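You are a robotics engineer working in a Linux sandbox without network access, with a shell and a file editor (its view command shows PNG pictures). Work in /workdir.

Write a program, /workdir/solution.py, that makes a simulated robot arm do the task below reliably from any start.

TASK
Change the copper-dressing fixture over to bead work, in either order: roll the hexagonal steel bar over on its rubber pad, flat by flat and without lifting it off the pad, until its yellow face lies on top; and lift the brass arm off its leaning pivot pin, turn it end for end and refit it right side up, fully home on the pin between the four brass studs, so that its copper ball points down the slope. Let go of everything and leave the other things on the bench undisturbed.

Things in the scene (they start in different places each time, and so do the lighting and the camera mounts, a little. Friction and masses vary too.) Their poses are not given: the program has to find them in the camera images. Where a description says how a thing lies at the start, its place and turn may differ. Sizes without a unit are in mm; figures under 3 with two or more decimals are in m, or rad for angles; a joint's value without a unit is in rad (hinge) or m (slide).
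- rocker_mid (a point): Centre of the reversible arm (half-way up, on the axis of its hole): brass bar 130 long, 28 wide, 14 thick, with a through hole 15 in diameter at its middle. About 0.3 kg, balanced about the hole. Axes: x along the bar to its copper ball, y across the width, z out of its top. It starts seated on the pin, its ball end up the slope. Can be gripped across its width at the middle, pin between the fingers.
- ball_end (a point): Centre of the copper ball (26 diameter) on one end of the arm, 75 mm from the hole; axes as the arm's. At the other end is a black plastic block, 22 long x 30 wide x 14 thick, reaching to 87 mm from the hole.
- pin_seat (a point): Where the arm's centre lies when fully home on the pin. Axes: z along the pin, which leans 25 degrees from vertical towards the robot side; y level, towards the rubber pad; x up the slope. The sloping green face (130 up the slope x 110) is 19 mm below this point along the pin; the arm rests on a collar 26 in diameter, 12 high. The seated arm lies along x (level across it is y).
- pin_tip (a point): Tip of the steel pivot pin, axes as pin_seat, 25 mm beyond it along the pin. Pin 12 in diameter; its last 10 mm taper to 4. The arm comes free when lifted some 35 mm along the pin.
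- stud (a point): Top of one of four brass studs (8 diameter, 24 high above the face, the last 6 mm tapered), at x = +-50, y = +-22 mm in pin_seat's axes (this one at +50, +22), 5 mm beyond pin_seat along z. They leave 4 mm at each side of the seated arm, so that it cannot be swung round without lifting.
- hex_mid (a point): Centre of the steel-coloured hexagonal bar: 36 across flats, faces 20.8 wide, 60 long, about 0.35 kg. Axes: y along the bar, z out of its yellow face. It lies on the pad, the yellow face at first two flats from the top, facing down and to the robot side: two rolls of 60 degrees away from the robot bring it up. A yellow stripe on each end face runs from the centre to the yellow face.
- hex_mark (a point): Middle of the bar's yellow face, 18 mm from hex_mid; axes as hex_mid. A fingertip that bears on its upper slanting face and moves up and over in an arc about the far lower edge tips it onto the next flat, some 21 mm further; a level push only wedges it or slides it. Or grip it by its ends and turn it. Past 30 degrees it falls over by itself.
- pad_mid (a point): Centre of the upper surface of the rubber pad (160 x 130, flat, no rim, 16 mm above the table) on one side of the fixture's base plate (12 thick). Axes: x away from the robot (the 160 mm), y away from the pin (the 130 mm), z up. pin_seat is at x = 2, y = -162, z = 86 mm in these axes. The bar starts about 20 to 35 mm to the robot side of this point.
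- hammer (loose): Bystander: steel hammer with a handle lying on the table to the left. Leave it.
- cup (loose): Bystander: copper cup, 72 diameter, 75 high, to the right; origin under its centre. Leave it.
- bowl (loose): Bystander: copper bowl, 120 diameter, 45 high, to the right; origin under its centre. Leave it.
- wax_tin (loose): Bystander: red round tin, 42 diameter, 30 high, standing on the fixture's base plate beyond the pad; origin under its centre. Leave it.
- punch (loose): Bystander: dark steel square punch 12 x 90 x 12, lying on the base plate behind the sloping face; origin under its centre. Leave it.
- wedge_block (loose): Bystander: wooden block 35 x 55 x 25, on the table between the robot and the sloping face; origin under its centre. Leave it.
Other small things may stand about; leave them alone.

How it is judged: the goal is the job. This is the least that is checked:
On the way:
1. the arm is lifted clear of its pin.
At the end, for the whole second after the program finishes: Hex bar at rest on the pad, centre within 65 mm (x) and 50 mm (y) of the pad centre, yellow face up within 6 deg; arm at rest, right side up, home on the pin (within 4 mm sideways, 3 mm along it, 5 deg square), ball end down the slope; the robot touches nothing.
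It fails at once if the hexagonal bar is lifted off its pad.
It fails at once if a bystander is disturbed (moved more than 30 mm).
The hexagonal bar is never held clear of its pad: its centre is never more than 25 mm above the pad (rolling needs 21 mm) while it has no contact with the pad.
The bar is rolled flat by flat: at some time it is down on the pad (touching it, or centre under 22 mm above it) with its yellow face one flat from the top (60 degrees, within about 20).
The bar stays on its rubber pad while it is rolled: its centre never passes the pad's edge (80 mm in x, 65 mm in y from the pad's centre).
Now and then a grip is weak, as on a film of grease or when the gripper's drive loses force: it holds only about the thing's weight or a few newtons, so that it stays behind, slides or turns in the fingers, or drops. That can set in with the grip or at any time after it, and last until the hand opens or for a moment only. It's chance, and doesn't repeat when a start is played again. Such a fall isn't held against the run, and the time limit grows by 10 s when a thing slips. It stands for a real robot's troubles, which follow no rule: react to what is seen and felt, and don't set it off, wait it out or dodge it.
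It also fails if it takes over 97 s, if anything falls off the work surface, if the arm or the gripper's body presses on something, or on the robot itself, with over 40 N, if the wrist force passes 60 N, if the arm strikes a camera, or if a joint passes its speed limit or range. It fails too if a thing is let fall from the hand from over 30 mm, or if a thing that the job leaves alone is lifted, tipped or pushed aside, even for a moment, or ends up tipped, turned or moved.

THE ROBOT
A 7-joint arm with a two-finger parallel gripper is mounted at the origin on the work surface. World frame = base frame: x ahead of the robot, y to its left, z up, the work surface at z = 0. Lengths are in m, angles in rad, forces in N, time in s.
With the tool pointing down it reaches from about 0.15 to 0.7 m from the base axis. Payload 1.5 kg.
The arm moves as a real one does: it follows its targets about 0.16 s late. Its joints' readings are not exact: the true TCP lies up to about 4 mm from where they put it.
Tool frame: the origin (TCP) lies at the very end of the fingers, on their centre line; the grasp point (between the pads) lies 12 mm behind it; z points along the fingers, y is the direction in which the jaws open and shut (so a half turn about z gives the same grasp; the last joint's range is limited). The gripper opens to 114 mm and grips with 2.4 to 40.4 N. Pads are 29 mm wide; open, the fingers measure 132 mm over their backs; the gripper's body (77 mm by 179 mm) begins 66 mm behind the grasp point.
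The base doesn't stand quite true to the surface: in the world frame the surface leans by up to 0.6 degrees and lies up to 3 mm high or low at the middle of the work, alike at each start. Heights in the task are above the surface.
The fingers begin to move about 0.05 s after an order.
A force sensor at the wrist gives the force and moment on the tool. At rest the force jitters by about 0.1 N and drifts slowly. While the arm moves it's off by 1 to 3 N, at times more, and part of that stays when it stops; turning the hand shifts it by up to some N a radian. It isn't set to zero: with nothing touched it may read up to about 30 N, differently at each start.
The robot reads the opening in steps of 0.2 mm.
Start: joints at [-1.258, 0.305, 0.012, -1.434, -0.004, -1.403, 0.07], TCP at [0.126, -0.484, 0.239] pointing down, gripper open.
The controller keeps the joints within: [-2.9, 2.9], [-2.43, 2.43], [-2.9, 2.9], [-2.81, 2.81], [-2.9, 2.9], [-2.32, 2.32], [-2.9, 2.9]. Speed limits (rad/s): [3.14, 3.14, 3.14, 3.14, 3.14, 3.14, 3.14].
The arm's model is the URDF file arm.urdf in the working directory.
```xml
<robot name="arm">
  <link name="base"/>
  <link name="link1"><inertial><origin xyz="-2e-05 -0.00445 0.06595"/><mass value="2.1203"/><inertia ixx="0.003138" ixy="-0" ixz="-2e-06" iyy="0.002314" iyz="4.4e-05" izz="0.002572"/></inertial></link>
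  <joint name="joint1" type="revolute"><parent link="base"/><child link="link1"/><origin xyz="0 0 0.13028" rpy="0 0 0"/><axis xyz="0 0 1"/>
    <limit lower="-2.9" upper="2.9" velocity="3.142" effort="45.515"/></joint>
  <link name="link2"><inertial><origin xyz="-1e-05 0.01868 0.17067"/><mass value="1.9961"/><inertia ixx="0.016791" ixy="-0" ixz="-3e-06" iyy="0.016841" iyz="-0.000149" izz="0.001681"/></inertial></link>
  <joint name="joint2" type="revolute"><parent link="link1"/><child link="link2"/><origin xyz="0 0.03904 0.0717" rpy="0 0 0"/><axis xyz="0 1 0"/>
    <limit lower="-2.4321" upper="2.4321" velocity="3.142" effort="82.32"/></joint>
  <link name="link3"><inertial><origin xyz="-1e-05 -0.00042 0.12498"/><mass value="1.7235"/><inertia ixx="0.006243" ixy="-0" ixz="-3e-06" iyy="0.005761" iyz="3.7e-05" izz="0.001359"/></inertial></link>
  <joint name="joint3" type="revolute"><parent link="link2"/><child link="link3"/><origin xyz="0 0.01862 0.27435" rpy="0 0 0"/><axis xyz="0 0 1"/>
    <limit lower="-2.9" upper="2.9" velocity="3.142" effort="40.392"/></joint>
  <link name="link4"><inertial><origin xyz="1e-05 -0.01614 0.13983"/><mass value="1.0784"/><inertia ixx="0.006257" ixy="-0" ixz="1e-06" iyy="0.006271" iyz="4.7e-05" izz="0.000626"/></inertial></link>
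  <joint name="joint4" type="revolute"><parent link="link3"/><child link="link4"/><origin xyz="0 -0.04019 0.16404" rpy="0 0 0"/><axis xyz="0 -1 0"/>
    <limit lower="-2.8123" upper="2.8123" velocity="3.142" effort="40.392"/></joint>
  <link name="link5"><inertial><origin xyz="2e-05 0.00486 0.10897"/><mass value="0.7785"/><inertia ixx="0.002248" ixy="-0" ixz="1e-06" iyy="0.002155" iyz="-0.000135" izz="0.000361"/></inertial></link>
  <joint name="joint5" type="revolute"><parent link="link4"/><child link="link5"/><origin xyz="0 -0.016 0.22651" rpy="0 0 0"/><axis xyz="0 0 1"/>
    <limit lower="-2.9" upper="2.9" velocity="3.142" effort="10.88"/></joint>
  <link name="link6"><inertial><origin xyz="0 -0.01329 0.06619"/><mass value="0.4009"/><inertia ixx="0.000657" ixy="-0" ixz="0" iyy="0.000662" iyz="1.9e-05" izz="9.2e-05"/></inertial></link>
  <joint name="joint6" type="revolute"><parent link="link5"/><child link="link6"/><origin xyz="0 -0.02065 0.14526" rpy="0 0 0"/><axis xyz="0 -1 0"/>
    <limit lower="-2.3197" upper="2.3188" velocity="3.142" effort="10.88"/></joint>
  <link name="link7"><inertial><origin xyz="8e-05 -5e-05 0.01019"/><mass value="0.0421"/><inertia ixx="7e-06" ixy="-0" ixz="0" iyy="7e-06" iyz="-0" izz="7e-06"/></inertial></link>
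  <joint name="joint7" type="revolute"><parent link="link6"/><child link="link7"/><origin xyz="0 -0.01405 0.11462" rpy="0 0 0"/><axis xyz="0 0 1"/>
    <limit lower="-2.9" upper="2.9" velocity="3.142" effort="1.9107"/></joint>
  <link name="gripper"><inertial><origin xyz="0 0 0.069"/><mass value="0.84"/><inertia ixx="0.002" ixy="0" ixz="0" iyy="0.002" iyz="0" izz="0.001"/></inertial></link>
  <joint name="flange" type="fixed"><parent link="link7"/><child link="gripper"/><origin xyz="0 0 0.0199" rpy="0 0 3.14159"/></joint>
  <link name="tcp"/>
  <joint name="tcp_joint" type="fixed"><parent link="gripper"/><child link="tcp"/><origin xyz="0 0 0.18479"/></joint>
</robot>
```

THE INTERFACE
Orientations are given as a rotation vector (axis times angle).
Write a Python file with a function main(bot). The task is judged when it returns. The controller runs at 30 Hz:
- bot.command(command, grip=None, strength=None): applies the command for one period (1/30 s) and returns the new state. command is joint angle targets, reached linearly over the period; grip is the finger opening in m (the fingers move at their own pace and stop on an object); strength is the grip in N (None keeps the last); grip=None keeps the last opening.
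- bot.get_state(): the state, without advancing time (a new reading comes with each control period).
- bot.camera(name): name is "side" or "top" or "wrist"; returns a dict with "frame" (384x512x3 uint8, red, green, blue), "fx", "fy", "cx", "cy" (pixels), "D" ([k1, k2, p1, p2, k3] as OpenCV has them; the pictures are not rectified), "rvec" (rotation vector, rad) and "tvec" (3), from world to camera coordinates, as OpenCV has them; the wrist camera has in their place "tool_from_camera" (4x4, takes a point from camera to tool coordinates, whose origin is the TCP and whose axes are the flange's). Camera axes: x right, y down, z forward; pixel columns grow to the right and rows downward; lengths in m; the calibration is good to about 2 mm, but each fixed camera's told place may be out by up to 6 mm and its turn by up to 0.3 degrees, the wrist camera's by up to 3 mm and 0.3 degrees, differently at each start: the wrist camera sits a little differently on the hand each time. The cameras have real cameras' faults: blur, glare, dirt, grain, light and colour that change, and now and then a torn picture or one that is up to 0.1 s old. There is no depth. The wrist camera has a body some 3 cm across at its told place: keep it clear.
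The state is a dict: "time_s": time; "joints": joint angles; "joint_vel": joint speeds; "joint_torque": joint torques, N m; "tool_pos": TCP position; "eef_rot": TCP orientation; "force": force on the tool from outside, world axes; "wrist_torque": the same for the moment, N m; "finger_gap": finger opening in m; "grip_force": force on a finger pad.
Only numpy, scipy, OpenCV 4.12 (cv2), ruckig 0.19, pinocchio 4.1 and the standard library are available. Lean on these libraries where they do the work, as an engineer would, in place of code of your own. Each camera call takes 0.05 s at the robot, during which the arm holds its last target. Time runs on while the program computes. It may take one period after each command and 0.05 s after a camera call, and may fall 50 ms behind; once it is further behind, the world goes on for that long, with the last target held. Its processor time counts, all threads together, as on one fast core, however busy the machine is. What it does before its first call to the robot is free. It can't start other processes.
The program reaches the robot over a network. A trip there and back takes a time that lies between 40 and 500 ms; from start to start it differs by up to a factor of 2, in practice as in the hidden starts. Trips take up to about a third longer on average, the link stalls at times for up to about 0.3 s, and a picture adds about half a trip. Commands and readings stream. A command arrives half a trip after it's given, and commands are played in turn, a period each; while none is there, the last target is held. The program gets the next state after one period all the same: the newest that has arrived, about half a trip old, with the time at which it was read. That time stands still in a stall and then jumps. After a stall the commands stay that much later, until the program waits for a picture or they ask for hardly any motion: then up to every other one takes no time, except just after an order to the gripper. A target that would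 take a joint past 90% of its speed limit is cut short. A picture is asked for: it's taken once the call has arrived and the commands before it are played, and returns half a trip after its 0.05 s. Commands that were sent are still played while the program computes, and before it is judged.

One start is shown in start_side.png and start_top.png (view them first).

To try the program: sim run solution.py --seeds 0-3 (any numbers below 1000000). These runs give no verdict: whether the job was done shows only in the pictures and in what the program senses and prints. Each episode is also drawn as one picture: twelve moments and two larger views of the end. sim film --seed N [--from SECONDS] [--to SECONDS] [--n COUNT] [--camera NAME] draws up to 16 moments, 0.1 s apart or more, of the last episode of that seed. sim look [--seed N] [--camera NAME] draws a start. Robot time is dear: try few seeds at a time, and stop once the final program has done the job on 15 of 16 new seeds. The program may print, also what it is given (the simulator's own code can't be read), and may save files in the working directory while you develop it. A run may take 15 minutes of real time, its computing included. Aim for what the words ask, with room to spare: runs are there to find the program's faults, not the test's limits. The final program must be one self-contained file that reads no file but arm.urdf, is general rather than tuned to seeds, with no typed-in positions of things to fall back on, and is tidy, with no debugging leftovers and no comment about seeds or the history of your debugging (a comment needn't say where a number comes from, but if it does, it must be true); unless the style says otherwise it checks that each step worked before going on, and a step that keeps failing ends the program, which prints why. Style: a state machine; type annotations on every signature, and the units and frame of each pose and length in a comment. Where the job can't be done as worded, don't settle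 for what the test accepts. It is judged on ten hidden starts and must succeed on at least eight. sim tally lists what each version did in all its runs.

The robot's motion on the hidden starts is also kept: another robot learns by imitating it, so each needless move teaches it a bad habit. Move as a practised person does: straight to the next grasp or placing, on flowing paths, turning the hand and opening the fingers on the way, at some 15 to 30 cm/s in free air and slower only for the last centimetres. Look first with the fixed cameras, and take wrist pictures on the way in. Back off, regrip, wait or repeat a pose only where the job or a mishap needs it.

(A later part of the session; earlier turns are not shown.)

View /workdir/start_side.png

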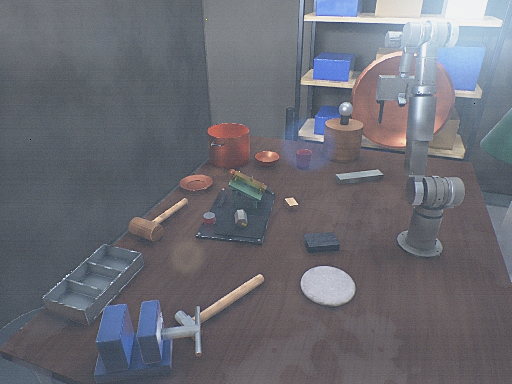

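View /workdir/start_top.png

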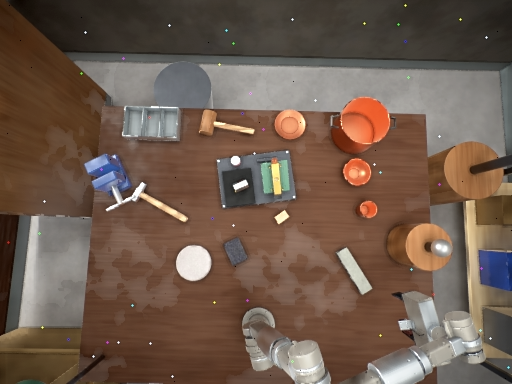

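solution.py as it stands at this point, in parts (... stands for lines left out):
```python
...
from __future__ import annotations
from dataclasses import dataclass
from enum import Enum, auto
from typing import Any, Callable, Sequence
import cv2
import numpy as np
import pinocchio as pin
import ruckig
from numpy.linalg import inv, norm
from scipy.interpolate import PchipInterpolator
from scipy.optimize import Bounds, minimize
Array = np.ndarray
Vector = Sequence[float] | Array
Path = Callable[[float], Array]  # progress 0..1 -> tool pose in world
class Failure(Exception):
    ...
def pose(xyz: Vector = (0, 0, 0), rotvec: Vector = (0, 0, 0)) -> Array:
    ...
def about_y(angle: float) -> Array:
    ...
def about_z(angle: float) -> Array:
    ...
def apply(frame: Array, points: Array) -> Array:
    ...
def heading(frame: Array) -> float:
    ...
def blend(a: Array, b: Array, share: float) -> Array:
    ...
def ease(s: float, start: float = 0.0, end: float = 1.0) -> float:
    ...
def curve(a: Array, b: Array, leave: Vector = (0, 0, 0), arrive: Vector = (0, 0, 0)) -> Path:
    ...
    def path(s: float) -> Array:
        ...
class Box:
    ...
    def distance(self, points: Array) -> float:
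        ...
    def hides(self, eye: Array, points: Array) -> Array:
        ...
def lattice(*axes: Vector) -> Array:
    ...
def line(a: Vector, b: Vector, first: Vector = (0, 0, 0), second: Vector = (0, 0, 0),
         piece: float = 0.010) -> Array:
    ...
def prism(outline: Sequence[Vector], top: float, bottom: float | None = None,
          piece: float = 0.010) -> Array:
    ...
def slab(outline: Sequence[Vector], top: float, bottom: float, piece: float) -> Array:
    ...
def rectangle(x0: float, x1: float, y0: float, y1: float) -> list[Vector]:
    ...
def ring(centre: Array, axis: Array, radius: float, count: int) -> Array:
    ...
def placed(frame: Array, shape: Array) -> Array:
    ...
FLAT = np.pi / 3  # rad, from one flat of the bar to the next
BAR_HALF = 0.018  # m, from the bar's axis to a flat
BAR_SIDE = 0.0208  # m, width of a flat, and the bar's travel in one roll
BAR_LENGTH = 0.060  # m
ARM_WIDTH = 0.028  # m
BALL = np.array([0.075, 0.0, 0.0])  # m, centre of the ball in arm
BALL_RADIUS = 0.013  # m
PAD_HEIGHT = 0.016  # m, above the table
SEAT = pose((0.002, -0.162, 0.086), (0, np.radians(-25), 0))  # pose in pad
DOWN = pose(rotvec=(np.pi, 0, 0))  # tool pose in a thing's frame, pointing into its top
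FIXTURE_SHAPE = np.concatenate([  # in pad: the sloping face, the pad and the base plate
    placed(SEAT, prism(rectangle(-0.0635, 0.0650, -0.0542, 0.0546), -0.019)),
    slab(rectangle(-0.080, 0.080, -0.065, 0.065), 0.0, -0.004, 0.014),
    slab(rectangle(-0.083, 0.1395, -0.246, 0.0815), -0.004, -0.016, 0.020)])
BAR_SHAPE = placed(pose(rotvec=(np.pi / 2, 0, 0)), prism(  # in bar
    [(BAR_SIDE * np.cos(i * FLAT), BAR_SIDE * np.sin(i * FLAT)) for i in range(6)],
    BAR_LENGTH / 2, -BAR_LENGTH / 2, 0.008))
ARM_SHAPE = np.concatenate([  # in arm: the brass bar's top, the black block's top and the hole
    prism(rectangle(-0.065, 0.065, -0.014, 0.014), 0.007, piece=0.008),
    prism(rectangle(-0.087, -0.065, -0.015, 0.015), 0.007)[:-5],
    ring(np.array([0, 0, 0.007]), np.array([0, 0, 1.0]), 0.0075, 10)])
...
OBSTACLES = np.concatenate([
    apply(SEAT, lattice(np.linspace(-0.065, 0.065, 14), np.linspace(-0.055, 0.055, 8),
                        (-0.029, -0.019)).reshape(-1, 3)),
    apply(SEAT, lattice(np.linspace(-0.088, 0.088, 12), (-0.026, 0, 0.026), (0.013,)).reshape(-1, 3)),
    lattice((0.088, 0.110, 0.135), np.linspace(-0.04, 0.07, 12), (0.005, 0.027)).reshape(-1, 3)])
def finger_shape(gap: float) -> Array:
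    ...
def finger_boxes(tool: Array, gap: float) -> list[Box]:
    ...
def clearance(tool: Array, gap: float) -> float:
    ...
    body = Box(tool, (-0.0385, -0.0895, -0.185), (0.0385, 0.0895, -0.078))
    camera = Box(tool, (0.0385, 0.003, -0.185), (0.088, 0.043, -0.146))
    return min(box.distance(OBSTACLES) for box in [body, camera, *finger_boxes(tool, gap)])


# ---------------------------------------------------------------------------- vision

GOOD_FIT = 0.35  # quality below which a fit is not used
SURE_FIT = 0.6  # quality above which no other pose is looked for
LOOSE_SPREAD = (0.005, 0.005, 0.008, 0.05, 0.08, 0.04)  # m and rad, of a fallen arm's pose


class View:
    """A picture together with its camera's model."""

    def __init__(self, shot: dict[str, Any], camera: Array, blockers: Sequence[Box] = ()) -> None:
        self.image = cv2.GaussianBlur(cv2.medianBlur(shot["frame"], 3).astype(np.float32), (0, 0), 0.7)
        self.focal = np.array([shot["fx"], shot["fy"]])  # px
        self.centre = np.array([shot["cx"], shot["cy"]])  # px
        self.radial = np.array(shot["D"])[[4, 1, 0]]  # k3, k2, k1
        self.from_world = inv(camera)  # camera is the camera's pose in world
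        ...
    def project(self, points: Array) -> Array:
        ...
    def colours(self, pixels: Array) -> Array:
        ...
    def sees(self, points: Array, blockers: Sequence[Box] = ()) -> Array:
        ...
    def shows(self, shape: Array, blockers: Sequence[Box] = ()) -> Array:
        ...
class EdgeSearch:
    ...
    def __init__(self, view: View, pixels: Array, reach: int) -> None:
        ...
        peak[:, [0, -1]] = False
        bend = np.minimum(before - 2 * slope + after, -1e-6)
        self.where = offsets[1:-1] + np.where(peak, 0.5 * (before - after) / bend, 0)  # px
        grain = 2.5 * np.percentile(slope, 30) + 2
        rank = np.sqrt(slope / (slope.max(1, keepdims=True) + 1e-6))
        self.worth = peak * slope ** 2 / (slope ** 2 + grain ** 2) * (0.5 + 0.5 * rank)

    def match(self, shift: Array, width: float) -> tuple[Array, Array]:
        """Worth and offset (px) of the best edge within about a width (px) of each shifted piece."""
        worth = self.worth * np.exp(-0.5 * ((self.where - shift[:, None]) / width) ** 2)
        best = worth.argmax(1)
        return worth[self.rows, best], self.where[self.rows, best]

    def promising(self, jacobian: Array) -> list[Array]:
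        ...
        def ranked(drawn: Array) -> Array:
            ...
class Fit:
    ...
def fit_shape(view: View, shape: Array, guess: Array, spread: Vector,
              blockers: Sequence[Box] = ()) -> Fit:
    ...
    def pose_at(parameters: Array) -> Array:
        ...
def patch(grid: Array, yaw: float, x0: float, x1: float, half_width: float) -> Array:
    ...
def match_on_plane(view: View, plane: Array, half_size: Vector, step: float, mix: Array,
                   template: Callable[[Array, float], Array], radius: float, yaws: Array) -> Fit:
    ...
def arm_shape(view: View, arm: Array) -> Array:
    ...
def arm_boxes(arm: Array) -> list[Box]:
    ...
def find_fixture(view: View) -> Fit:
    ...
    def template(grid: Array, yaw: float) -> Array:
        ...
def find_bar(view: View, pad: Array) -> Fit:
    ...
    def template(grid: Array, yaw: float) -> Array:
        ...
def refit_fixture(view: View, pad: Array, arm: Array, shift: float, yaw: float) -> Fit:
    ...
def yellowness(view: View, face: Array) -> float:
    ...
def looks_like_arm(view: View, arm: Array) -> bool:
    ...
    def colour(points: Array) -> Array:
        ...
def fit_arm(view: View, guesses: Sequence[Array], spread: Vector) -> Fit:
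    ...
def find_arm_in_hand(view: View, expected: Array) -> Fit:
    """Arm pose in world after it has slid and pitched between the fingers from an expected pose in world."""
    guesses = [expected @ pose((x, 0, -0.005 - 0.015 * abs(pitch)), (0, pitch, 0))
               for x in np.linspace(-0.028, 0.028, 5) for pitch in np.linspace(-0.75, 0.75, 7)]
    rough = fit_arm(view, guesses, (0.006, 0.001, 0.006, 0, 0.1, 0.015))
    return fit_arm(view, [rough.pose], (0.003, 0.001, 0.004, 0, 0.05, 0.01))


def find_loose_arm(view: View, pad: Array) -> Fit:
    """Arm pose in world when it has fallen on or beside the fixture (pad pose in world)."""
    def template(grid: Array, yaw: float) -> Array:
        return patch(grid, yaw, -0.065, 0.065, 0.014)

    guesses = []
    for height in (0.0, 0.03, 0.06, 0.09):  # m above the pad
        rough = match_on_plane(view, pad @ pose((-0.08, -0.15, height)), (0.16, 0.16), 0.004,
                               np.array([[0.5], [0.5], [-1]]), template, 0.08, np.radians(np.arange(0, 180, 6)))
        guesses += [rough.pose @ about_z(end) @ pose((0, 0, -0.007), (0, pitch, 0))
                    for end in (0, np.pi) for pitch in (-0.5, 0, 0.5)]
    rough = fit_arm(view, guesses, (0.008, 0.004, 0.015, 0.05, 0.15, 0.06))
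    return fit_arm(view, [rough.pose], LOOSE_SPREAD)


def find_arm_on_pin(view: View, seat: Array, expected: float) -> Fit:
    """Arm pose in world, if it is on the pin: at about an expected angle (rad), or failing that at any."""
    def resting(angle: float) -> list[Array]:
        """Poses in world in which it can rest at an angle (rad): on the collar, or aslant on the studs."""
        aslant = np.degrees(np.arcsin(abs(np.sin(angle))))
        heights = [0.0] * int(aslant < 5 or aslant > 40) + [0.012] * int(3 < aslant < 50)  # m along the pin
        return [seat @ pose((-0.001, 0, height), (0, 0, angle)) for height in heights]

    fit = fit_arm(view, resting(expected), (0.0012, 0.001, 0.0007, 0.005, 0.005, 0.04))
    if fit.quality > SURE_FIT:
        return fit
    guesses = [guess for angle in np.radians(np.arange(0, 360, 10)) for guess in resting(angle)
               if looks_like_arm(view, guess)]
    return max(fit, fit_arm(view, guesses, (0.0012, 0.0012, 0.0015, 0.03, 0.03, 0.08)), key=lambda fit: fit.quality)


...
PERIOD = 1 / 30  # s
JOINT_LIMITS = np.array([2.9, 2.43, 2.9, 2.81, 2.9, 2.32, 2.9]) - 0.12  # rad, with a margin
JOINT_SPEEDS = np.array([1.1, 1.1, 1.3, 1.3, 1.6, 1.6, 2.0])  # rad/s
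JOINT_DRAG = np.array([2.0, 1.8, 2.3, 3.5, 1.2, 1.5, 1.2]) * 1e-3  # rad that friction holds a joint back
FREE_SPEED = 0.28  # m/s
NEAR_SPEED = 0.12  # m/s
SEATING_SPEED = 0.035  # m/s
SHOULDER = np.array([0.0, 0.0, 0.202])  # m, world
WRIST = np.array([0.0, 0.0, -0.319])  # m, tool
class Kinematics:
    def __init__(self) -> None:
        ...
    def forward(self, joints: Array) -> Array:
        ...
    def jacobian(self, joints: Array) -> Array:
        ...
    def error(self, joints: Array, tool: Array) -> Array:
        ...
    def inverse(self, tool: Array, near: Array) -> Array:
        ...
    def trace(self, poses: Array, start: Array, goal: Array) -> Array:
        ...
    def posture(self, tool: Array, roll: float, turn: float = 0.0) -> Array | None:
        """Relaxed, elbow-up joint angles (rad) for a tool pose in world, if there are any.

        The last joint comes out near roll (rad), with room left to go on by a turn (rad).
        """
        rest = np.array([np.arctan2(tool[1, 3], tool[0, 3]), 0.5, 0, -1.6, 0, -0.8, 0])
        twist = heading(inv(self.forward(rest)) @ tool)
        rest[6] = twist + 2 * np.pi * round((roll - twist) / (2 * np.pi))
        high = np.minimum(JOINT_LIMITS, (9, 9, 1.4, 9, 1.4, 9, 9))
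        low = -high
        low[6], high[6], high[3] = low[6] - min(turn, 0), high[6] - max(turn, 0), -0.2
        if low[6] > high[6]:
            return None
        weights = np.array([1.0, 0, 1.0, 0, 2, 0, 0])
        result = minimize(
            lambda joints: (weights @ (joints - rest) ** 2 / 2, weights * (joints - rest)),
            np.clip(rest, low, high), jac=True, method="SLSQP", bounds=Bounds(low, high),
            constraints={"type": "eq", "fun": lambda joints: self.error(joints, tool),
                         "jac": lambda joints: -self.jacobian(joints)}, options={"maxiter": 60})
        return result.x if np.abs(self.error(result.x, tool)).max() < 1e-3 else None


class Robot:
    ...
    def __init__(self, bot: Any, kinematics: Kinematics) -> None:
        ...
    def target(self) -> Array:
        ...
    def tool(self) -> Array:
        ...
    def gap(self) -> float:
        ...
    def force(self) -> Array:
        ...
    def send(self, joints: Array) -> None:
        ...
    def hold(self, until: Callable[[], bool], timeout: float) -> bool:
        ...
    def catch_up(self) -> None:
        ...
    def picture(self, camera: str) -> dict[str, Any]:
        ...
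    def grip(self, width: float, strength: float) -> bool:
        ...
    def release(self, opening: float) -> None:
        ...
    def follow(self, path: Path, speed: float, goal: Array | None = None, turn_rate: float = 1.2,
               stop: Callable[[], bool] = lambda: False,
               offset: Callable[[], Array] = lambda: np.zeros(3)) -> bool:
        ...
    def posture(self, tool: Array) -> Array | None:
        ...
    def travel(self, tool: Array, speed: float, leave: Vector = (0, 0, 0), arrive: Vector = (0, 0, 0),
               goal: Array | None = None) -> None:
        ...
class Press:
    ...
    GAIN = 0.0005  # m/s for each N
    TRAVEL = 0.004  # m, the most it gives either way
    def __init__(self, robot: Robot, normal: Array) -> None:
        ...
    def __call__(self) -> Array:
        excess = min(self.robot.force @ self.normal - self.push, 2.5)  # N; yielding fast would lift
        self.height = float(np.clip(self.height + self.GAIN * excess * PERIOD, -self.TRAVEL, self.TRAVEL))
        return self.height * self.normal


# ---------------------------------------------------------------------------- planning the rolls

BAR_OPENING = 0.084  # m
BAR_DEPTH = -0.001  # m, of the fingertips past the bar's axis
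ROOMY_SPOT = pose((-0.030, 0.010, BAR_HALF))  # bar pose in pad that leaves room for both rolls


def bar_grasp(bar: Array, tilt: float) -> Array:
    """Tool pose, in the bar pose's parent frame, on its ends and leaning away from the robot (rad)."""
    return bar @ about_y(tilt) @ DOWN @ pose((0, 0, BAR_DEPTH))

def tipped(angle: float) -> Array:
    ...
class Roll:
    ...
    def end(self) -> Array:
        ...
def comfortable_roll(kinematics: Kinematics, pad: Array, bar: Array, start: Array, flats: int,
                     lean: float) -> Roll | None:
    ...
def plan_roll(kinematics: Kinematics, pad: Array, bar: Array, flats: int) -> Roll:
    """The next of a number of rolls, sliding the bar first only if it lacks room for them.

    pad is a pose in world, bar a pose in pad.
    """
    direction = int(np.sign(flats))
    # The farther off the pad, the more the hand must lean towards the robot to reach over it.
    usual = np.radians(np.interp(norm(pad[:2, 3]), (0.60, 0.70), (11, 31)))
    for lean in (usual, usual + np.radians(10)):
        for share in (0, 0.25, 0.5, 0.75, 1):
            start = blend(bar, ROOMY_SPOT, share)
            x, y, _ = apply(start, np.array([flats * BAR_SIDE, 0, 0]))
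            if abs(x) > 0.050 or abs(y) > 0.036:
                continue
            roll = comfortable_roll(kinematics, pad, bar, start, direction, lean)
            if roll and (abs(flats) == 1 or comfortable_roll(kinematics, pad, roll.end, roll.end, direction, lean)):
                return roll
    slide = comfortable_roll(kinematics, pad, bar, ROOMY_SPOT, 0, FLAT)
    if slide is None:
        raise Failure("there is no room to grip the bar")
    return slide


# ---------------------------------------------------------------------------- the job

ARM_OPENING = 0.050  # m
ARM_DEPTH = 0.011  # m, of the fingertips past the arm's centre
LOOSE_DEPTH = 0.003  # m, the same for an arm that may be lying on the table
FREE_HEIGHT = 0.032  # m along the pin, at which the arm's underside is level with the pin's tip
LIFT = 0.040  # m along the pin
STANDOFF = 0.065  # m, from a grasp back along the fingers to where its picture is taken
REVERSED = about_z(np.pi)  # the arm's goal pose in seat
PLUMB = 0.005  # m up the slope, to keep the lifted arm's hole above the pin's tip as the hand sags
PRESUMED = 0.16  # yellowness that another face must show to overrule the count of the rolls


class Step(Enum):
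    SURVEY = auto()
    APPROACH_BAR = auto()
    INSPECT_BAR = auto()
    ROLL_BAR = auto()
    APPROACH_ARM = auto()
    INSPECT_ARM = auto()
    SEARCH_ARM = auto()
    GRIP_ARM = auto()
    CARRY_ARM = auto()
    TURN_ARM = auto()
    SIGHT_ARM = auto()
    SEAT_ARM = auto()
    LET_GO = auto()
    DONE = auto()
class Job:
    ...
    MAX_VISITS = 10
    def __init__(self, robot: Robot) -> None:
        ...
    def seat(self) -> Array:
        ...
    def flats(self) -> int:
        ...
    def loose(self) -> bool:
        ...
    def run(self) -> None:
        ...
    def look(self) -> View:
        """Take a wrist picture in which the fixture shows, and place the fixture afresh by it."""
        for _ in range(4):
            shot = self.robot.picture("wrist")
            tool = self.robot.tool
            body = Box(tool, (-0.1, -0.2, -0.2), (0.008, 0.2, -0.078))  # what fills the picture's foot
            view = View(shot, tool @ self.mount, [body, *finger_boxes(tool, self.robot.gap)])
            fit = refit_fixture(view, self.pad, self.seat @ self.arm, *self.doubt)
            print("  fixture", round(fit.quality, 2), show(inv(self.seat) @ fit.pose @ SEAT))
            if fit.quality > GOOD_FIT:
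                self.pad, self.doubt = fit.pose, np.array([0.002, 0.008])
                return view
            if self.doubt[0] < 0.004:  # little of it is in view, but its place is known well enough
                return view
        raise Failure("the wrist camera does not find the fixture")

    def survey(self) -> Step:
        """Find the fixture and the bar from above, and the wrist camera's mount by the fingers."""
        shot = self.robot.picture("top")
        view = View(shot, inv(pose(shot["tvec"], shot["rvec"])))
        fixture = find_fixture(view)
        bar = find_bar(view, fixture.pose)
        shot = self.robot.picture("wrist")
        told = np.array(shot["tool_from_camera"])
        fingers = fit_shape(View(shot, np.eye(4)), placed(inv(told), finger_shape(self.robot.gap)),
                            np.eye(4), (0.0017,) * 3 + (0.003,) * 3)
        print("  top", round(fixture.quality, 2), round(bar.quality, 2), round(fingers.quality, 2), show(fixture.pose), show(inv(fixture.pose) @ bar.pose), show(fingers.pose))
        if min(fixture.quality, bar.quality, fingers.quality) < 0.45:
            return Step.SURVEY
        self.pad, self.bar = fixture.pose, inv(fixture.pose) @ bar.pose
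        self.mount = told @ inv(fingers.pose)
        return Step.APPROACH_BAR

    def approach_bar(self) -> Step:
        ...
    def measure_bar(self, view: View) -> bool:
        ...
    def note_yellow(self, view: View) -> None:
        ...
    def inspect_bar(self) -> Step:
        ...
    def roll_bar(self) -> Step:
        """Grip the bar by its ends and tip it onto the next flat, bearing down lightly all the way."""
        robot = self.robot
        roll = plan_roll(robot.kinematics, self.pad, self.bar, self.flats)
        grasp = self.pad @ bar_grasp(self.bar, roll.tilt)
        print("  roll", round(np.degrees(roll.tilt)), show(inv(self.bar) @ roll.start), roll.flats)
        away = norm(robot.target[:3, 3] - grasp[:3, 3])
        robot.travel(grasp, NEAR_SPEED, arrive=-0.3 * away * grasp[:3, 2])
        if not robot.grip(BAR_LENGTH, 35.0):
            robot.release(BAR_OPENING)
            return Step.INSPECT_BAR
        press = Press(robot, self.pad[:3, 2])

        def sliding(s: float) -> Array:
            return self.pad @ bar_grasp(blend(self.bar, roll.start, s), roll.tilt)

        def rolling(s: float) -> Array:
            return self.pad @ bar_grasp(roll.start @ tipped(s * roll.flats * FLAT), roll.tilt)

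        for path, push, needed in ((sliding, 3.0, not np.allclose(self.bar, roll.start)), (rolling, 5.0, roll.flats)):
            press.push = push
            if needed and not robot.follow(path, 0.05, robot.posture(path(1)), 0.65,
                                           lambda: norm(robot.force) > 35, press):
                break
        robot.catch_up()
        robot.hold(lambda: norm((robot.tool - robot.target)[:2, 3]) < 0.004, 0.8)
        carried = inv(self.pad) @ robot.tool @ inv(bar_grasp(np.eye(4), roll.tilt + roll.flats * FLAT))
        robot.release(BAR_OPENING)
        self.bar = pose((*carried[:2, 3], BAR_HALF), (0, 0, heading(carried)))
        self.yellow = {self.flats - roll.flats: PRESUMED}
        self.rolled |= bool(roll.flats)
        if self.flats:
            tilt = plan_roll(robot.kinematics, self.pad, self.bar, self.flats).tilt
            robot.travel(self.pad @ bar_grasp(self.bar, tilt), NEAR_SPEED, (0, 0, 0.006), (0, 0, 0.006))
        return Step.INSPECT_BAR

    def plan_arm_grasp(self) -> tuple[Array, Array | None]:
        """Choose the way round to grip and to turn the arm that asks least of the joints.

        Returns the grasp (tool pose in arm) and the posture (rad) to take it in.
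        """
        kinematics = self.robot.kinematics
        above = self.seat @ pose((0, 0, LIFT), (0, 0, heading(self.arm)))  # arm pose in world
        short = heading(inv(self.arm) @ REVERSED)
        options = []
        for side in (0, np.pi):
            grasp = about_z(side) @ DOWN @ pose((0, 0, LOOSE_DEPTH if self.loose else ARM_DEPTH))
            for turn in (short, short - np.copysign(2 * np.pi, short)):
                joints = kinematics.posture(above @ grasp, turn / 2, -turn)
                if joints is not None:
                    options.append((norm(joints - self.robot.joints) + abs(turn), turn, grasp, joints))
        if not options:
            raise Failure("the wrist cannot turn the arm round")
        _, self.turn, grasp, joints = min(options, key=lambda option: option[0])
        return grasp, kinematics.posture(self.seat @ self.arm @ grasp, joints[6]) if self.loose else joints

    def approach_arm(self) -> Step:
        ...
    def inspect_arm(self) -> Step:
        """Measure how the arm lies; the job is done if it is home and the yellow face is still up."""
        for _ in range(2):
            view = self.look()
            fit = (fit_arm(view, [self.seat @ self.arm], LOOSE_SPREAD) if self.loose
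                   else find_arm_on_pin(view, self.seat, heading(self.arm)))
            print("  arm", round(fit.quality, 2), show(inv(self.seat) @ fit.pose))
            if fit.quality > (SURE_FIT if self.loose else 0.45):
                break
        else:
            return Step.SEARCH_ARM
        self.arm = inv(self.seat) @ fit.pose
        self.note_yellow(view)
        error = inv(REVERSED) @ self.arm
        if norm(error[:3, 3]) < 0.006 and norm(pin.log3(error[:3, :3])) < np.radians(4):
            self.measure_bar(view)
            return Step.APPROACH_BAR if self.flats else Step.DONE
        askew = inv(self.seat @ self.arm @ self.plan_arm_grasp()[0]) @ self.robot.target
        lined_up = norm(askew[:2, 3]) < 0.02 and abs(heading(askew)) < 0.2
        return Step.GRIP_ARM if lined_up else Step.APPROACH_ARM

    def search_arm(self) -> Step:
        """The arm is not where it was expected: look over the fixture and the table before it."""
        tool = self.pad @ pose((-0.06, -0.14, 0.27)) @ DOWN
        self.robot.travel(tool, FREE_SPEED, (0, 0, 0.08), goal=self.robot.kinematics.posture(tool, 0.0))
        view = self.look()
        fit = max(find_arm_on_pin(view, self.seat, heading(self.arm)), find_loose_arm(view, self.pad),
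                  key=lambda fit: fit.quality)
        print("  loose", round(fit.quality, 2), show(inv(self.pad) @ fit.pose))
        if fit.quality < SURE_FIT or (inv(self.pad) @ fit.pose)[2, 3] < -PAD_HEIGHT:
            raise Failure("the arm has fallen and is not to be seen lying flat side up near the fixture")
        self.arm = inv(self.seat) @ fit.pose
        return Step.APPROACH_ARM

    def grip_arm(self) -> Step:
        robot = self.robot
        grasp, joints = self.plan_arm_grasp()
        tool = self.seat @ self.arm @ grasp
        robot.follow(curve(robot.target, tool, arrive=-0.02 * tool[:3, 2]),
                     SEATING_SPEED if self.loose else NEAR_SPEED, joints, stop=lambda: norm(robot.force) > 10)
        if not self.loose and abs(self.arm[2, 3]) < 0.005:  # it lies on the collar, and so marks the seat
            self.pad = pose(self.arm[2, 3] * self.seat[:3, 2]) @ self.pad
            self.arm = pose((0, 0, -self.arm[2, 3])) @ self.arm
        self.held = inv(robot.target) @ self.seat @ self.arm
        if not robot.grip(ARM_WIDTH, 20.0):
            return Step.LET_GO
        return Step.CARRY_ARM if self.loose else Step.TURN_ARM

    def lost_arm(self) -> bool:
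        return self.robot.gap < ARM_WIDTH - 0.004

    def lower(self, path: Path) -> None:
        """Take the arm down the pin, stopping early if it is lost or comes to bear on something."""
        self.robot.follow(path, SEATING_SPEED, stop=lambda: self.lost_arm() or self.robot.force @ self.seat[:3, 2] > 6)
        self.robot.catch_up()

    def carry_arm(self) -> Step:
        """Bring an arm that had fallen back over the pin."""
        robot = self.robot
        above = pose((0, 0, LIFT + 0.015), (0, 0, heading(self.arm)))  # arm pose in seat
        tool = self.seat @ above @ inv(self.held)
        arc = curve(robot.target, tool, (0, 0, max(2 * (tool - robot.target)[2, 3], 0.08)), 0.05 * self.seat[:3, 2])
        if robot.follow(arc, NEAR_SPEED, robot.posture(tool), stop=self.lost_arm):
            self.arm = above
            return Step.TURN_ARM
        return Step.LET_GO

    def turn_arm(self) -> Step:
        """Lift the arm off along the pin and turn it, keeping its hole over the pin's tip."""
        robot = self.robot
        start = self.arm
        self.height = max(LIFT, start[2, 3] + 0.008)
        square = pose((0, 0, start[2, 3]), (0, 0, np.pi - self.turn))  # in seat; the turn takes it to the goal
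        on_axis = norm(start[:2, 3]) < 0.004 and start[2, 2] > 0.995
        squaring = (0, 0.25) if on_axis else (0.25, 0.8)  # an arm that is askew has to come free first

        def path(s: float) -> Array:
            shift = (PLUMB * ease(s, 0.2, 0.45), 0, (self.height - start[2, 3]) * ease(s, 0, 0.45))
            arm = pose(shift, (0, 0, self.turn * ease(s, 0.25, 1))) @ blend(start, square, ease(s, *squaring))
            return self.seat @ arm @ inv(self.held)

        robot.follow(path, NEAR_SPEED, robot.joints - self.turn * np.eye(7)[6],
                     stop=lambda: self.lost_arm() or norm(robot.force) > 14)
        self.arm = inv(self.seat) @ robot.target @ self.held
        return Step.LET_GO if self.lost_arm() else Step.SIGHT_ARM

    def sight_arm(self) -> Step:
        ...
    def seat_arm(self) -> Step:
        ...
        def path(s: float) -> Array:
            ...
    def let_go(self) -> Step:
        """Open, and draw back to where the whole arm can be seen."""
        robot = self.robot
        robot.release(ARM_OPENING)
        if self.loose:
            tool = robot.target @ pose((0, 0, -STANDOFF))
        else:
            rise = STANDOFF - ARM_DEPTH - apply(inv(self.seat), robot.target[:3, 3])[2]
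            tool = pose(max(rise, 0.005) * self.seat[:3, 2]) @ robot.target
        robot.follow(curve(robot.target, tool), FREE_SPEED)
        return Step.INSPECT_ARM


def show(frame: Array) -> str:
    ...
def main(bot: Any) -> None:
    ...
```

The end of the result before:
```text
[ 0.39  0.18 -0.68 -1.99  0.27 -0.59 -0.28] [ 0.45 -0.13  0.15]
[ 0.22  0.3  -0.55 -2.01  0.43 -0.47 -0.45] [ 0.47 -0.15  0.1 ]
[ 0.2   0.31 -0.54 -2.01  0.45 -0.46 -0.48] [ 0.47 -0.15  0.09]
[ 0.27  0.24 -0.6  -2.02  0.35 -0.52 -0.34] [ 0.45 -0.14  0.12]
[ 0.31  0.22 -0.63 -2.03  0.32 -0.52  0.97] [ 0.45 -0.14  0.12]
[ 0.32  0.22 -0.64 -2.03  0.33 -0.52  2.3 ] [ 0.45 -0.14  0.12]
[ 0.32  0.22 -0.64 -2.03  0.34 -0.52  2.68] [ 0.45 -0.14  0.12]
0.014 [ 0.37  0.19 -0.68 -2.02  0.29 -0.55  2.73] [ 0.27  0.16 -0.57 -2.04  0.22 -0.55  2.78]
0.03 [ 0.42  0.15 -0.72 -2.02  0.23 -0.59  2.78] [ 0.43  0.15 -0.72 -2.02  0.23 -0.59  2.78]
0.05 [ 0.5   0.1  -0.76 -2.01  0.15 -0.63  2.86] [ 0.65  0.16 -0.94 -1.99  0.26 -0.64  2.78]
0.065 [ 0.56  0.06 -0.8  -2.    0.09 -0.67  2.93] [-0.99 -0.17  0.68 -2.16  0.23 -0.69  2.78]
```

```bash
cd /workdir && cp solution.py dev/v3.py && python - <<'E'
import re
s=open('solution.py').read()
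def rep(a,b,n=1):
    global s
    assert s.count(a)==n,(a,s.count(a)); s=s.replace(a,b)
def cut(a,b):
    global s
    i=s.index(a); j=s.index(b,i); s=s[:i]+s[j:]
cut('def find_loose_arm','def find_arm_on_pin')
cut('LOOSE_SPREAD = ','\n\nclass View')
cut('LOOSE_DEPTH = ','FREE_HEIGHT =')
rep('    SEARCH_ARM = auto()\n',''); rep('    CARRY_ARM = auto()\n','')
cut('    @property\n    def loose','    def run')
cut('    def search_arm','    def grip_arm')
cut('    def carry_arm','    def turn_arm')
rep("LOOSE_DEPTH if self.loose else ARM_DEPTH","ARM_DEPTH")
rep("return grasp, kinematics.posture(self.seat @ self.arm @ grasp, joints[6]) if self.loose else joints","return grasp, joints")
rep("tuple[Array, Array | None]","tuple[Array, Array]")
rep('''        for _ in range(2):
            view = self.look()
            fit = (fit_arm(view, [self.seat @ self.arm], LOOSE_SPREAD) if self.loose
                   else find_arm_on_pin(view, self.seat, heading(self.arm)))
''','''        for _ in range(4):
            view = self.look()
            fit = find_arm_on_pin(view, self.seat, heading(self.arm))
''')
rep("fit.quality > (SURE_FIT if self.loose else 0.45)","fit.quality > FAIR_FIT")
rep("            return Step.SEARCH_ARM\n",'            raise Failure("the arm is not to be seen on its pin; it may have fallen off")\n')
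rep("fingers.quality) < 0.45","fingers.quality) < FAIR_FIT")
rep("GOOD_FIT = 0.35  # quality below which a fit is not used\n","WEAK_FIT = 0.35  # quality below which a fit is not used\nFAIR_FIT = 0.45  # quality needed where the thing may not be there at all\n")
s=s.replace("GOOD_FIT","WEAK_FIT")
rep('''arrive=-0.02 * tool[:3, 2]),
                     SEATING_SPEED if self.loose else NEAR_SPEED, joints, stop=lambda: norm(robot.force) > 10)''','''arrive=-0.02 * tool[:3, 2]), NEAR_SPEED, joints,
                     stop=lambda: norm(robot.force) > 10)''')
rep("if not self.loose and abs(self.arm[2, 3])","if abs(self.arm[2, 3])")
rep('''        if not robot.grip(ARM_WIDTH, 20.0):
            return Step.LET_GO
        return Step.CARRY_ARM if self.loose else Step.TURN_ARM
''','''        return Step.TURN_ARM if robot.grip(ARM_WIDTH, ARM_GRIP) else Step.LET_GO
''')
rep("robot.grip(BAR_LENGTH, 35.0)","robot.grip(BAR_LENGTH, BAR_GRIP)")
rep("BAR_OPENING = 0.084  # m\n","BAR_OPENING = 0.084  # m\nBAR_GRIP = 35.0  # N\n")
rep("ARM_OPENING = 0.050  # m\n","ARM_OPENING = 0.050  # m\nARM_GRIP = 20.0  # N\n")
rep('''        if self.loose:
            tool = robot.target @ pose((0, 0, -STANDOFF))
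        else:
            rise = STANDOFF - ARM_DEPTH - apply(inv(self.seat), robot.target[:3, 3])[2]
            tool = pose(max(rise, 0.005) * self.seat[:3, 2]) @ robot.target
''','''        rise = STANDOFF - ARM_DEPTH - apply(inv(self.seat), robot.target[:3, 3])[2]  # m along the pin
        tool = pose(max(rise, 0.005) * self.seat[:3, 2]) @ robot.target  # in world
''')
rep('''        low = -high
        low[6], high[6], high[3] = low[6] - min(turn, 0), high[6] - max(turn, 0), -0.2
''','''        high[6] -= 0.15 * bool(turn)  # the last joint drifts as the hand rises and sinks
        low = -high
        low[6], high[6], high[3] = low[6] - min(turn, 0), high[6] - max(turn, 0), -0.2
''')
open('dev/verbose.py','w').write(s)
s=re.sub(r'(?m)^ *print\("  .*\n','',s)
cut('def show(','def main')
open('solution.py','w').write(s)
E
sed -n '/^# -* the job/,$p' solution.py; awk 'length>115' solution.py | wc -l
```

```text
# ---------------------------------------------------------------------------- the job

ARM_OPENING = 0.050  # m
ARM_GRIP = 20.0  # N
ARM_DEPTH = 0.011  # m, of the fingertips past the arm's centre
FREE_HEIGHT = 0.032  # m along the pin, at which the arm's underside is level with the pin's tip
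LIFT = 0.040  # m along the pin
STANDOFF = 0.065  # m, from a grasp back along the fingers to where its picture is taken
REVERSED = about_z(np.pi)  # the arm's goal pose in seat
PLUMB = 0.005  # m up the slope, to keep the lifted arm's hole above the pin's tip as the hand sags
PRESUMED = 0.16  # yellowness that another face must show to overrule the count of the rolls


class Step(Enum):
    SURVEY = auto()
    APPROACH_BAR = auto()
    INSPECT_BAR = auto()
    ROLL_BAR = auto()
    APPROACH_ARM = auto()
    INSPECT_ARM = auto()
    GRIP_ARM = auto()
    TURN_ARM = auto()
    SIGHT_ARM = auto()
    SEAT_ARM = auto()
    LET_GO = auto()
    DONE = auto()


class Job:
    """The state machine: each step acts, checks the outcome and names the next step."""

    MAX_VISITS = 10

    def __init__(self, robot: Robot) -> None:
        self.robot = robot
        self.mount = np.eye(4)  # wrist camera's pose in tool
        self.pad = np.eye(4)  # pose in world
        self.bar = np.eye(4)  # pose in pad
        self.arm = np.eye(4)  # pose in seat
        self.held = np.eye(4)  # the gripped arm's pose in tool
        self.yellow = {2: PRESUMED}  # flats from the top, towards the robot -> the yellowest that face has looked
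        self.rolled = False  # whether the bar may have left its first flat
        self.doubt = np.array([0.008, 0.025])  # m and rad, of the pad's place and yaw
        self.turn = 0.0  # rad about the pin, that the gripped arm is to make
        self.height = 0.0  # m along the pin, of the lifted arm above its seat

    @property
    def seat(self) -> Array:
        """Pose in world."""
        return self.pad @ SEAT

    @property
    def flats(self) -> int:
        """Rolls away from the robot that bring the yellow face up."""
        return max(self.yellow, key=self.yellow.get)

    def run(self) -> None:
        visits = dict.fromkeys(Step, 0)
        step = Step.SURVEY
        while step is not Step.DONE:
            visits[step] += 1
            if visits[step] > self.MAX_VISITS:
                raise Failure(f"{step.name} was tried {self.MAX_VISITS} times without getting on")
            print(f"{self.robot.state['time_s']:5.1f} s  {step.name}")
            step = getattr(self, step.name.lower())()

    def look(self) -> View:
        """Take a wrist picture in which the fixture shows, and place the fixture afresh by it."""
        for _ in range(4):
            shot = self.robot.picture("wrist")
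            tool = self.robot.tool
            body = Box(tool, (-0.1, -0.2, -0.2), (0.008, 0.2, -0.078))  # what fills the picture's foot
            view = View(shot, tool @ self.mount, [body, *finger_boxes(tool, self.robot.gap)])
            fit = refit_fixture(view, self.pad, self.seat @ self.arm, *self.doubt)
            if fit.quality > WEAK_FIT:
                self.pad, self.doubt = fit.pose, np.array([0.002, 0.008])
                return view
            if self.doubt[0] < 0.004:  # little of it is in view, but its place is known well enough
                return view
        raise Failure("the wrist camera does not find the fixture")

    def survey(self) -> Step:
        """Find the fixture and the bar from above, and the wrist camera's mount by the fingers."""
        shot = self.robot.picture("top")
        view = View(shot, inv(pose(shot["tvec"], shot["rvec"])))
        fixture = find_fixture(view)
        bar = find_bar(view, fixture.pose)
        shot = self.robot.picture("wrist")
        told = np.array(shot["tool_from_camera"])
        fingers = fit_shape(View(shot, np.eye(4)), placed(inv(told), finger_shape(self.robot.gap)),
                            np.eye(4), (0.0017,) * 3 + (0.003,) * 3)
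        if min(fixture.quality, bar.quality, fingers.quality) < FAIR_FIT:
            return Step.SURVEY
        self.pad, self.bar = fixture.pose, inv(fixture.pose) @ bar.pose
        self.mount = told @ inv(fingers.pose)
        return Step.APPROACH_BAR

    def approach_bar(self) -> Step:
        roll = plan_roll(self.robot.kinematics, self.pad, self.bar, self.flats)
        tool = self.pad @ bar_grasp(self.bar, roll.tilt) @ pose((0, 0, -STANDOFF))
        self.robot.opening = BAR_OPENING
        self.robot.travel(tool, FREE_SPEED, arrive=(0, 0, 0.20), goal=self.robot.kinematics.posture(tool, 0.0))
        return Step.INSPECT_BAR

    def measure_bar(self, view: View) -> bool:
        """Update where the bar lies and where its yellow face is; False if the picture doesn't show it."""
        fit = fit_shape(view, BAR_SHAPE, self.pad @ self.bar, (0.008, 0.004, 0.0005, 0, 0, 0.06))
        if fit.quality < WEAK_FIT:
            return False
        bar = inv(self.pad) @ fit.pose
        shortfall = round(-(inv(self.bar) @ bar)[0, 3] / BAR_SIDE)  # flats, going by the bar's travel
        if self.rolled and shortfall:
            self.yellow = {self.flats + shortfall: PRESUMED}
        self.bar = bar
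        self.note_yellow(view)
        return True

    def note_yellow(self, view: View) -> None:
        """Keep the best sight of each upper face, since glare hides the paint from some sides."""
        for flats in (-1, 0, 1):
            seen = yellowness(view, self.pad @ self.bar @ about_y(-flats * FLAT))
            self.yellow[flats] = max(self.yellow.get(flats, 0.0), seen)

    def inspect_bar(self) -> Step:
        if not self.measure_bar(self.look()):
            return Step.INSPECT_BAR
        return Step.ROLL_BAR if self.flats else Step.APPROACH_ARM

    def roll_bar(self) -> Step:
        """Grip the bar by its ends and tip it onto the next flat, bearing down lightly all the way."""
        robot = self.robot
        roll = plan_roll(robot.kinematics, self.pad, self.bar, self.flats)
        grasp = self.pad @ bar_grasp(self.bar, roll.tilt)
        away = norm(robot.target[:3, 3] - grasp[:3, 3])
        robot.travel(grasp, NEAR_SPEED, arrive=-0.3 * away * grasp[:3, 2])
        if not robot.grip(BAR_LENGTH, BAR_GRIP):
            robot.release(BAR_OPENING)
            return Step.INSPECT_BAR
        press = Press(robot, self.pad[:3, 2])

        def sliding(s: float) -> Array:
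            return self.pad @ bar_grasp(blend(self.bar, roll.start, s), roll.tilt)

        def rolling(s: float) -> Array:
            return self.pad @ bar_grasp(roll.start @ tipped(s * roll.flats * FLAT), roll.tilt)

        for path, push, needed in ((sliding, 3.0, not np.allclose(self.bar, roll.start)), (rolling, 5.0, roll.flats)):
            press.push = push
            if needed and not robot.follow(path, 0.05, robot.posture(path(1)), 0.65,
                                           lambda: norm(robot.force) > 35, press):
                break
        robot.catch_up()
        robot.hold(lambda: norm((robot.tool - robot.target)[:2, 3]) < 0.004, 0.8)
        carried = inv(self.pad) @ robot.tool @ inv(bar_grasp(np.eye(4), roll.tilt + roll.flats * FLAT))
        robot.release(BAR_OPENING)
        self.bar = pose((*carried[:2, 3], BAR_HALF), (0, 0, heading(carried)))
        self.yellow = {self.flats - roll.flats: PRESUMED}
        self.rolled |= bool(roll.flats)
        if self.flats:
            tilt = plan_roll(robot.kinematics, self.pad, self.bar, self.flats).tilt
            robot.travel(self.pad @ bar_grasp(self.bar, tilt), NEAR_SPEED, (0, 0, 0.006), (0, 0, 0.006))
        return Step.INSPECT_BAR

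    def plan_arm_grasp(self) -> tuple[Array, Array]:
        """Choose the way round to grip and to turn the arm that asks least of the joints.

        Returns the grasp (tool pose in arm) and the posture (rad) to take it in.
        """
        kinematics = self.robot.kinematics
        above = self.seat @ pose((0, 0, LIFT), (0, 0, heading(self.arm)))  # arm pose in world
        short = heading(inv(self.arm) @ REVERSED)
        options = []
        for side in (0, np.pi):
            grasp = about_z(side) @ DOWN @ pose((0, 0, ARM_DEPTH))
            for turn in (short, short - np.copysign(2 * np.pi, short)):
                joints = kinematics.posture(above @ grasp, turn / 2, -turn)
                if joints is not None:
                    options.append((norm(joints - self.robot.joints) + abs(turn), turn, grasp, joints))
        if not options:
            raise Failure("the wrist cannot turn the arm round")
        _, self.turn, grasp, joints = min(options, key=lambda option: option[0])
        return grasp, joints

    def approach_arm(self) -> Step:
        grasp, joints = self.plan_arm_grasp()
        tool = self.seat @ self.arm @ grasp @ pose((0, 0, -STANDOFF))
        climb = max(1.6 * (0.13 - self.robot.target[2, 3]), 0)  # m, to get over the slope
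        self.robot.travel(tool, FREE_SPEED, (0, 0, climb), -climb / 4 * tool[:3, 2], joints)
        self.robot.opening, self.doubt = ARM_OPENING, np.maximum(self.doubt, (0.003, 0.01))
        return Step.INSPECT_ARM

    def inspect_arm(self) -> Step:
        """Measure how the arm lies; the job is done if it is home and the yellow face is still up."""
        for _ in range(4):
            view = self.look()
            fit = find_arm_on_pin(view, self.seat, heading(self.arm))
            if fit.quality > FAIR_FIT:
                break
        else:
            raise Failure("the arm is not to be seen on its pin; it may have fallen off")
        self.arm = inv(self.seat) @ fit.pose
        self.note_yellow(view)
        error = inv(REVERSED) @ self.arm
        if norm(error[:3, 3]) < 0.006 and norm(pin.log3(error[:3, :3])) < np.radians(4):
            self.measure_bar(view)
            return Step.APPROACH_BAR if self.flats else Step.DONE
        askew = inv(self.seat @ self.arm @ self.plan_arm_grasp()[0]) @ self.robot.target
        lined_up = norm(askew[:2, 3]) < 0.02 and abs(heading(askew)) < 0.2
        return Step.GRIP_ARM if lined_up else Step.APPROACH_ARM

    def grip_arm(self) -> Step:
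        robot = self.robot
        grasp, joints = self.plan_arm_grasp()
        tool = self.seat @ self.arm @ grasp
        robot.follow(curve(robot.target, tool, arrive=-0.02 * tool[:3, 2]), NEAR_SPEED, joints,
                     stop=lambda: norm(robot.force) > 10)
        if abs(self.arm[2, 3]) < 0.005:  # it lies on the collar, and so marks the seat
            self.pad = pose(self.arm[2, 3] * self.seat[:3, 2]) @ self.pad
            self.arm = pose((0, 0, -self.arm[2, 3])) @ self.arm
        self.held = inv(robot.target) @ self.seat @ self.arm
        return Step.TURN_ARM if robot.grip(ARM_WIDTH, ARM_GRIP) else Step.LET_GO

    def lost_arm(self) -> bool:
        return self.robot.gap < ARM_WIDTH - 0.004

    def lower(self, path: Path) -> None:
        """Take the arm down the pin, stopping early if it is lost or comes to bear on something."""
        self.robot.follow(path, SEATING_SPEED, stop=lambda: self.lost_arm() or self.robot.force @ self.seat[:3, 2] > 6)
        self.robot.catch_up()

    def turn_arm(self) -> Step:
        """Lift the arm off along the pin and turn it, keeping its hole over the pin's tip."""
        robot = self.robot
        start = self.arm
        self.height = max(LIFT, start[2, 3] + 0.008)
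        square = pose((0, 0, start[2, 3]), (0, 0, np.pi - self.turn))  # in seat; the turn takes it to the goal
        on_axis = norm(start[:2, 3]) < 0.004 and start[2, 2] > 0.995
        squaring = (0, 0.25) if on_axis else (0.25, 0.8)  # an arm that is askew has to come free first

        def path(s: float) -> Array:
            shift = (PLUMB * ease(s, 0.2, 0.45), 0, (self.height - start[2, 3]) * ease(s, 0, 0.45))
            arm = pose(shift, (0, 0, self.turn * ease(s, 0.25, 1))) @ blend(start, square, ease(s, *squaring))
            return self.seat @ arm @ inv(self.held)

        robot.follow(path, NEAR_SPEED, robot.joints - self.turn * np.eye(7)[6],
                     stop=lambda: self.lost_arm() or norm(robot.force) > 14)
        self.arm = inv(self.seat) @ robot.target @ self.held
        return Step.LET_GO if self.lost_arm() else Step.SIGHT_ARM

    def sight_arm(self) -> Step:
        """Measure the hole against the pin, and whether the arm has shifted in the fingers."""
        robot, before = self.robot, self.pad
        view = self.look()
        self.pad = blend(before, self.pad, 0.5)  # the arm hides much of the fixture from here
        if self.lost_arm():
            return Step.LET_GO
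        expected = robot.tool @ self.held
        fit = fit_arm(view, [expected], (0.002, 0.0007, 0.0015, 0, 0.004, 0.008))
        if fit.quality < SURE_FIT:
            slipped = find_arm_in_hand(view, expected)
            moved = inv(expected) @ slipped.pose
            if slipped.quality > fit.quality + 0.08 and (
                    abs(moved[0, 3]) > 0.004 or moved[2, 3] < -0.003 or abs(moved[2, 0]) > 0.09):
                fit = slipped
                self.height += self.seat[:3, 2] @ (fit.pose - expected)[:3, 3]
        if fit.quality < WEAK_FIT:
            return Step.SIGHT_ARM
        self.held = inv(robot.tool) @ fit.pose
        self.arm = inv(self.seat) @ robot.target @ self.held
        seen = (inv(self.seat) @ fit.pose)[:3, 3]  # m, the arm's centre in seat
        error = inv(REVERSED) @ self.arm
        pulled = norm((robot.tool - robot.target)[:3, 3]) > 0.007
        if norm(error[:2, 3]) < 0.010 and norm(pin.log3(error[:3, :3])) < 0.1 and not pulled:
            return Step.SEAT_ARM
        if norm(seen[:2]) < 0.006 and seen[2] < FREE_HEIGHT:  # it has slid onto the pin: set it down, grip afresh
            self.lower(curve(robot.target, pose(-max(seen[2] - 0.012, 0.001) * self.seat[:3, 2]) @ robot.target))
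            self.arm = about_z(heading(self.arm))
            return Step.LET_GO
        left = -heading(error)  # rad still to turn
        self.turn = left if abs(left) < 0.5 or left * self.turn > 0 else left + np.copysign(2 * np.pi, self.turn)
        return Step.TURN_ARM

    def seat_arm(self) -> Step:
        """Lower the arm along the pin until the collar bears it."""
        robot = self.robot
        start, top, axis = self.arm, robot.target, self.seat[:3, 2]
        above = pose((0, 0, start[2, 3])) @ REVERSED
        aligned = np.clip(1 - FREE_HEIGHT / self.height, 0.1, 0.4)  # share of the way down to the pin's tip

        def path(s: float) -> Array:
            arm = pose((0, 0, -s * self.height)) @ blend(start, above, ease(s, 0, aligned))
            return self.seat @ arm @ inv(self.held)

        self.lower(path)
        left = self.height - axis @ (top - robot.tool)[:3, 3]  # m above the seat
        if left > 0.022 and not self.lost_arm():  # it has landed on the pin's tip
            robot.follow(curve(robot.target, top), NEAR_SPEED)
            return Step.SIGHT_ARM
        self.arm = REVERSED
        return Step.LET_GO

    def let_go(self) -> Step:
        """Open, and draw back to where the whole arm can be seen."""
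        robot = self.robot
        robot.release(ARM_OPENING)
        rise = STANDOFF - ARM_DEPTH - apply(inv(self.seat), robot.target[:3, 3])[2]  # m along the pin
        tool = pose(max(rise, 0.005) * self.seat[:3, 2]) @ robot.target  # in world
        robot.follow(curve(robot.target, tool), FREE_SPEED)
        return Step.INSPECT_ARM


def main(bot: Any) -> None:
    cv2.setNumThreads(1)
    kinematics = Kinematics()
    try:
        Job(Robot(bot, kinematics)).run()
    except Failure as failure:
        print(f"Stopped: {failure}.")
    else:
        print("Done: the yellow face is up and the arm is home with its ball down the slope.")
4
```

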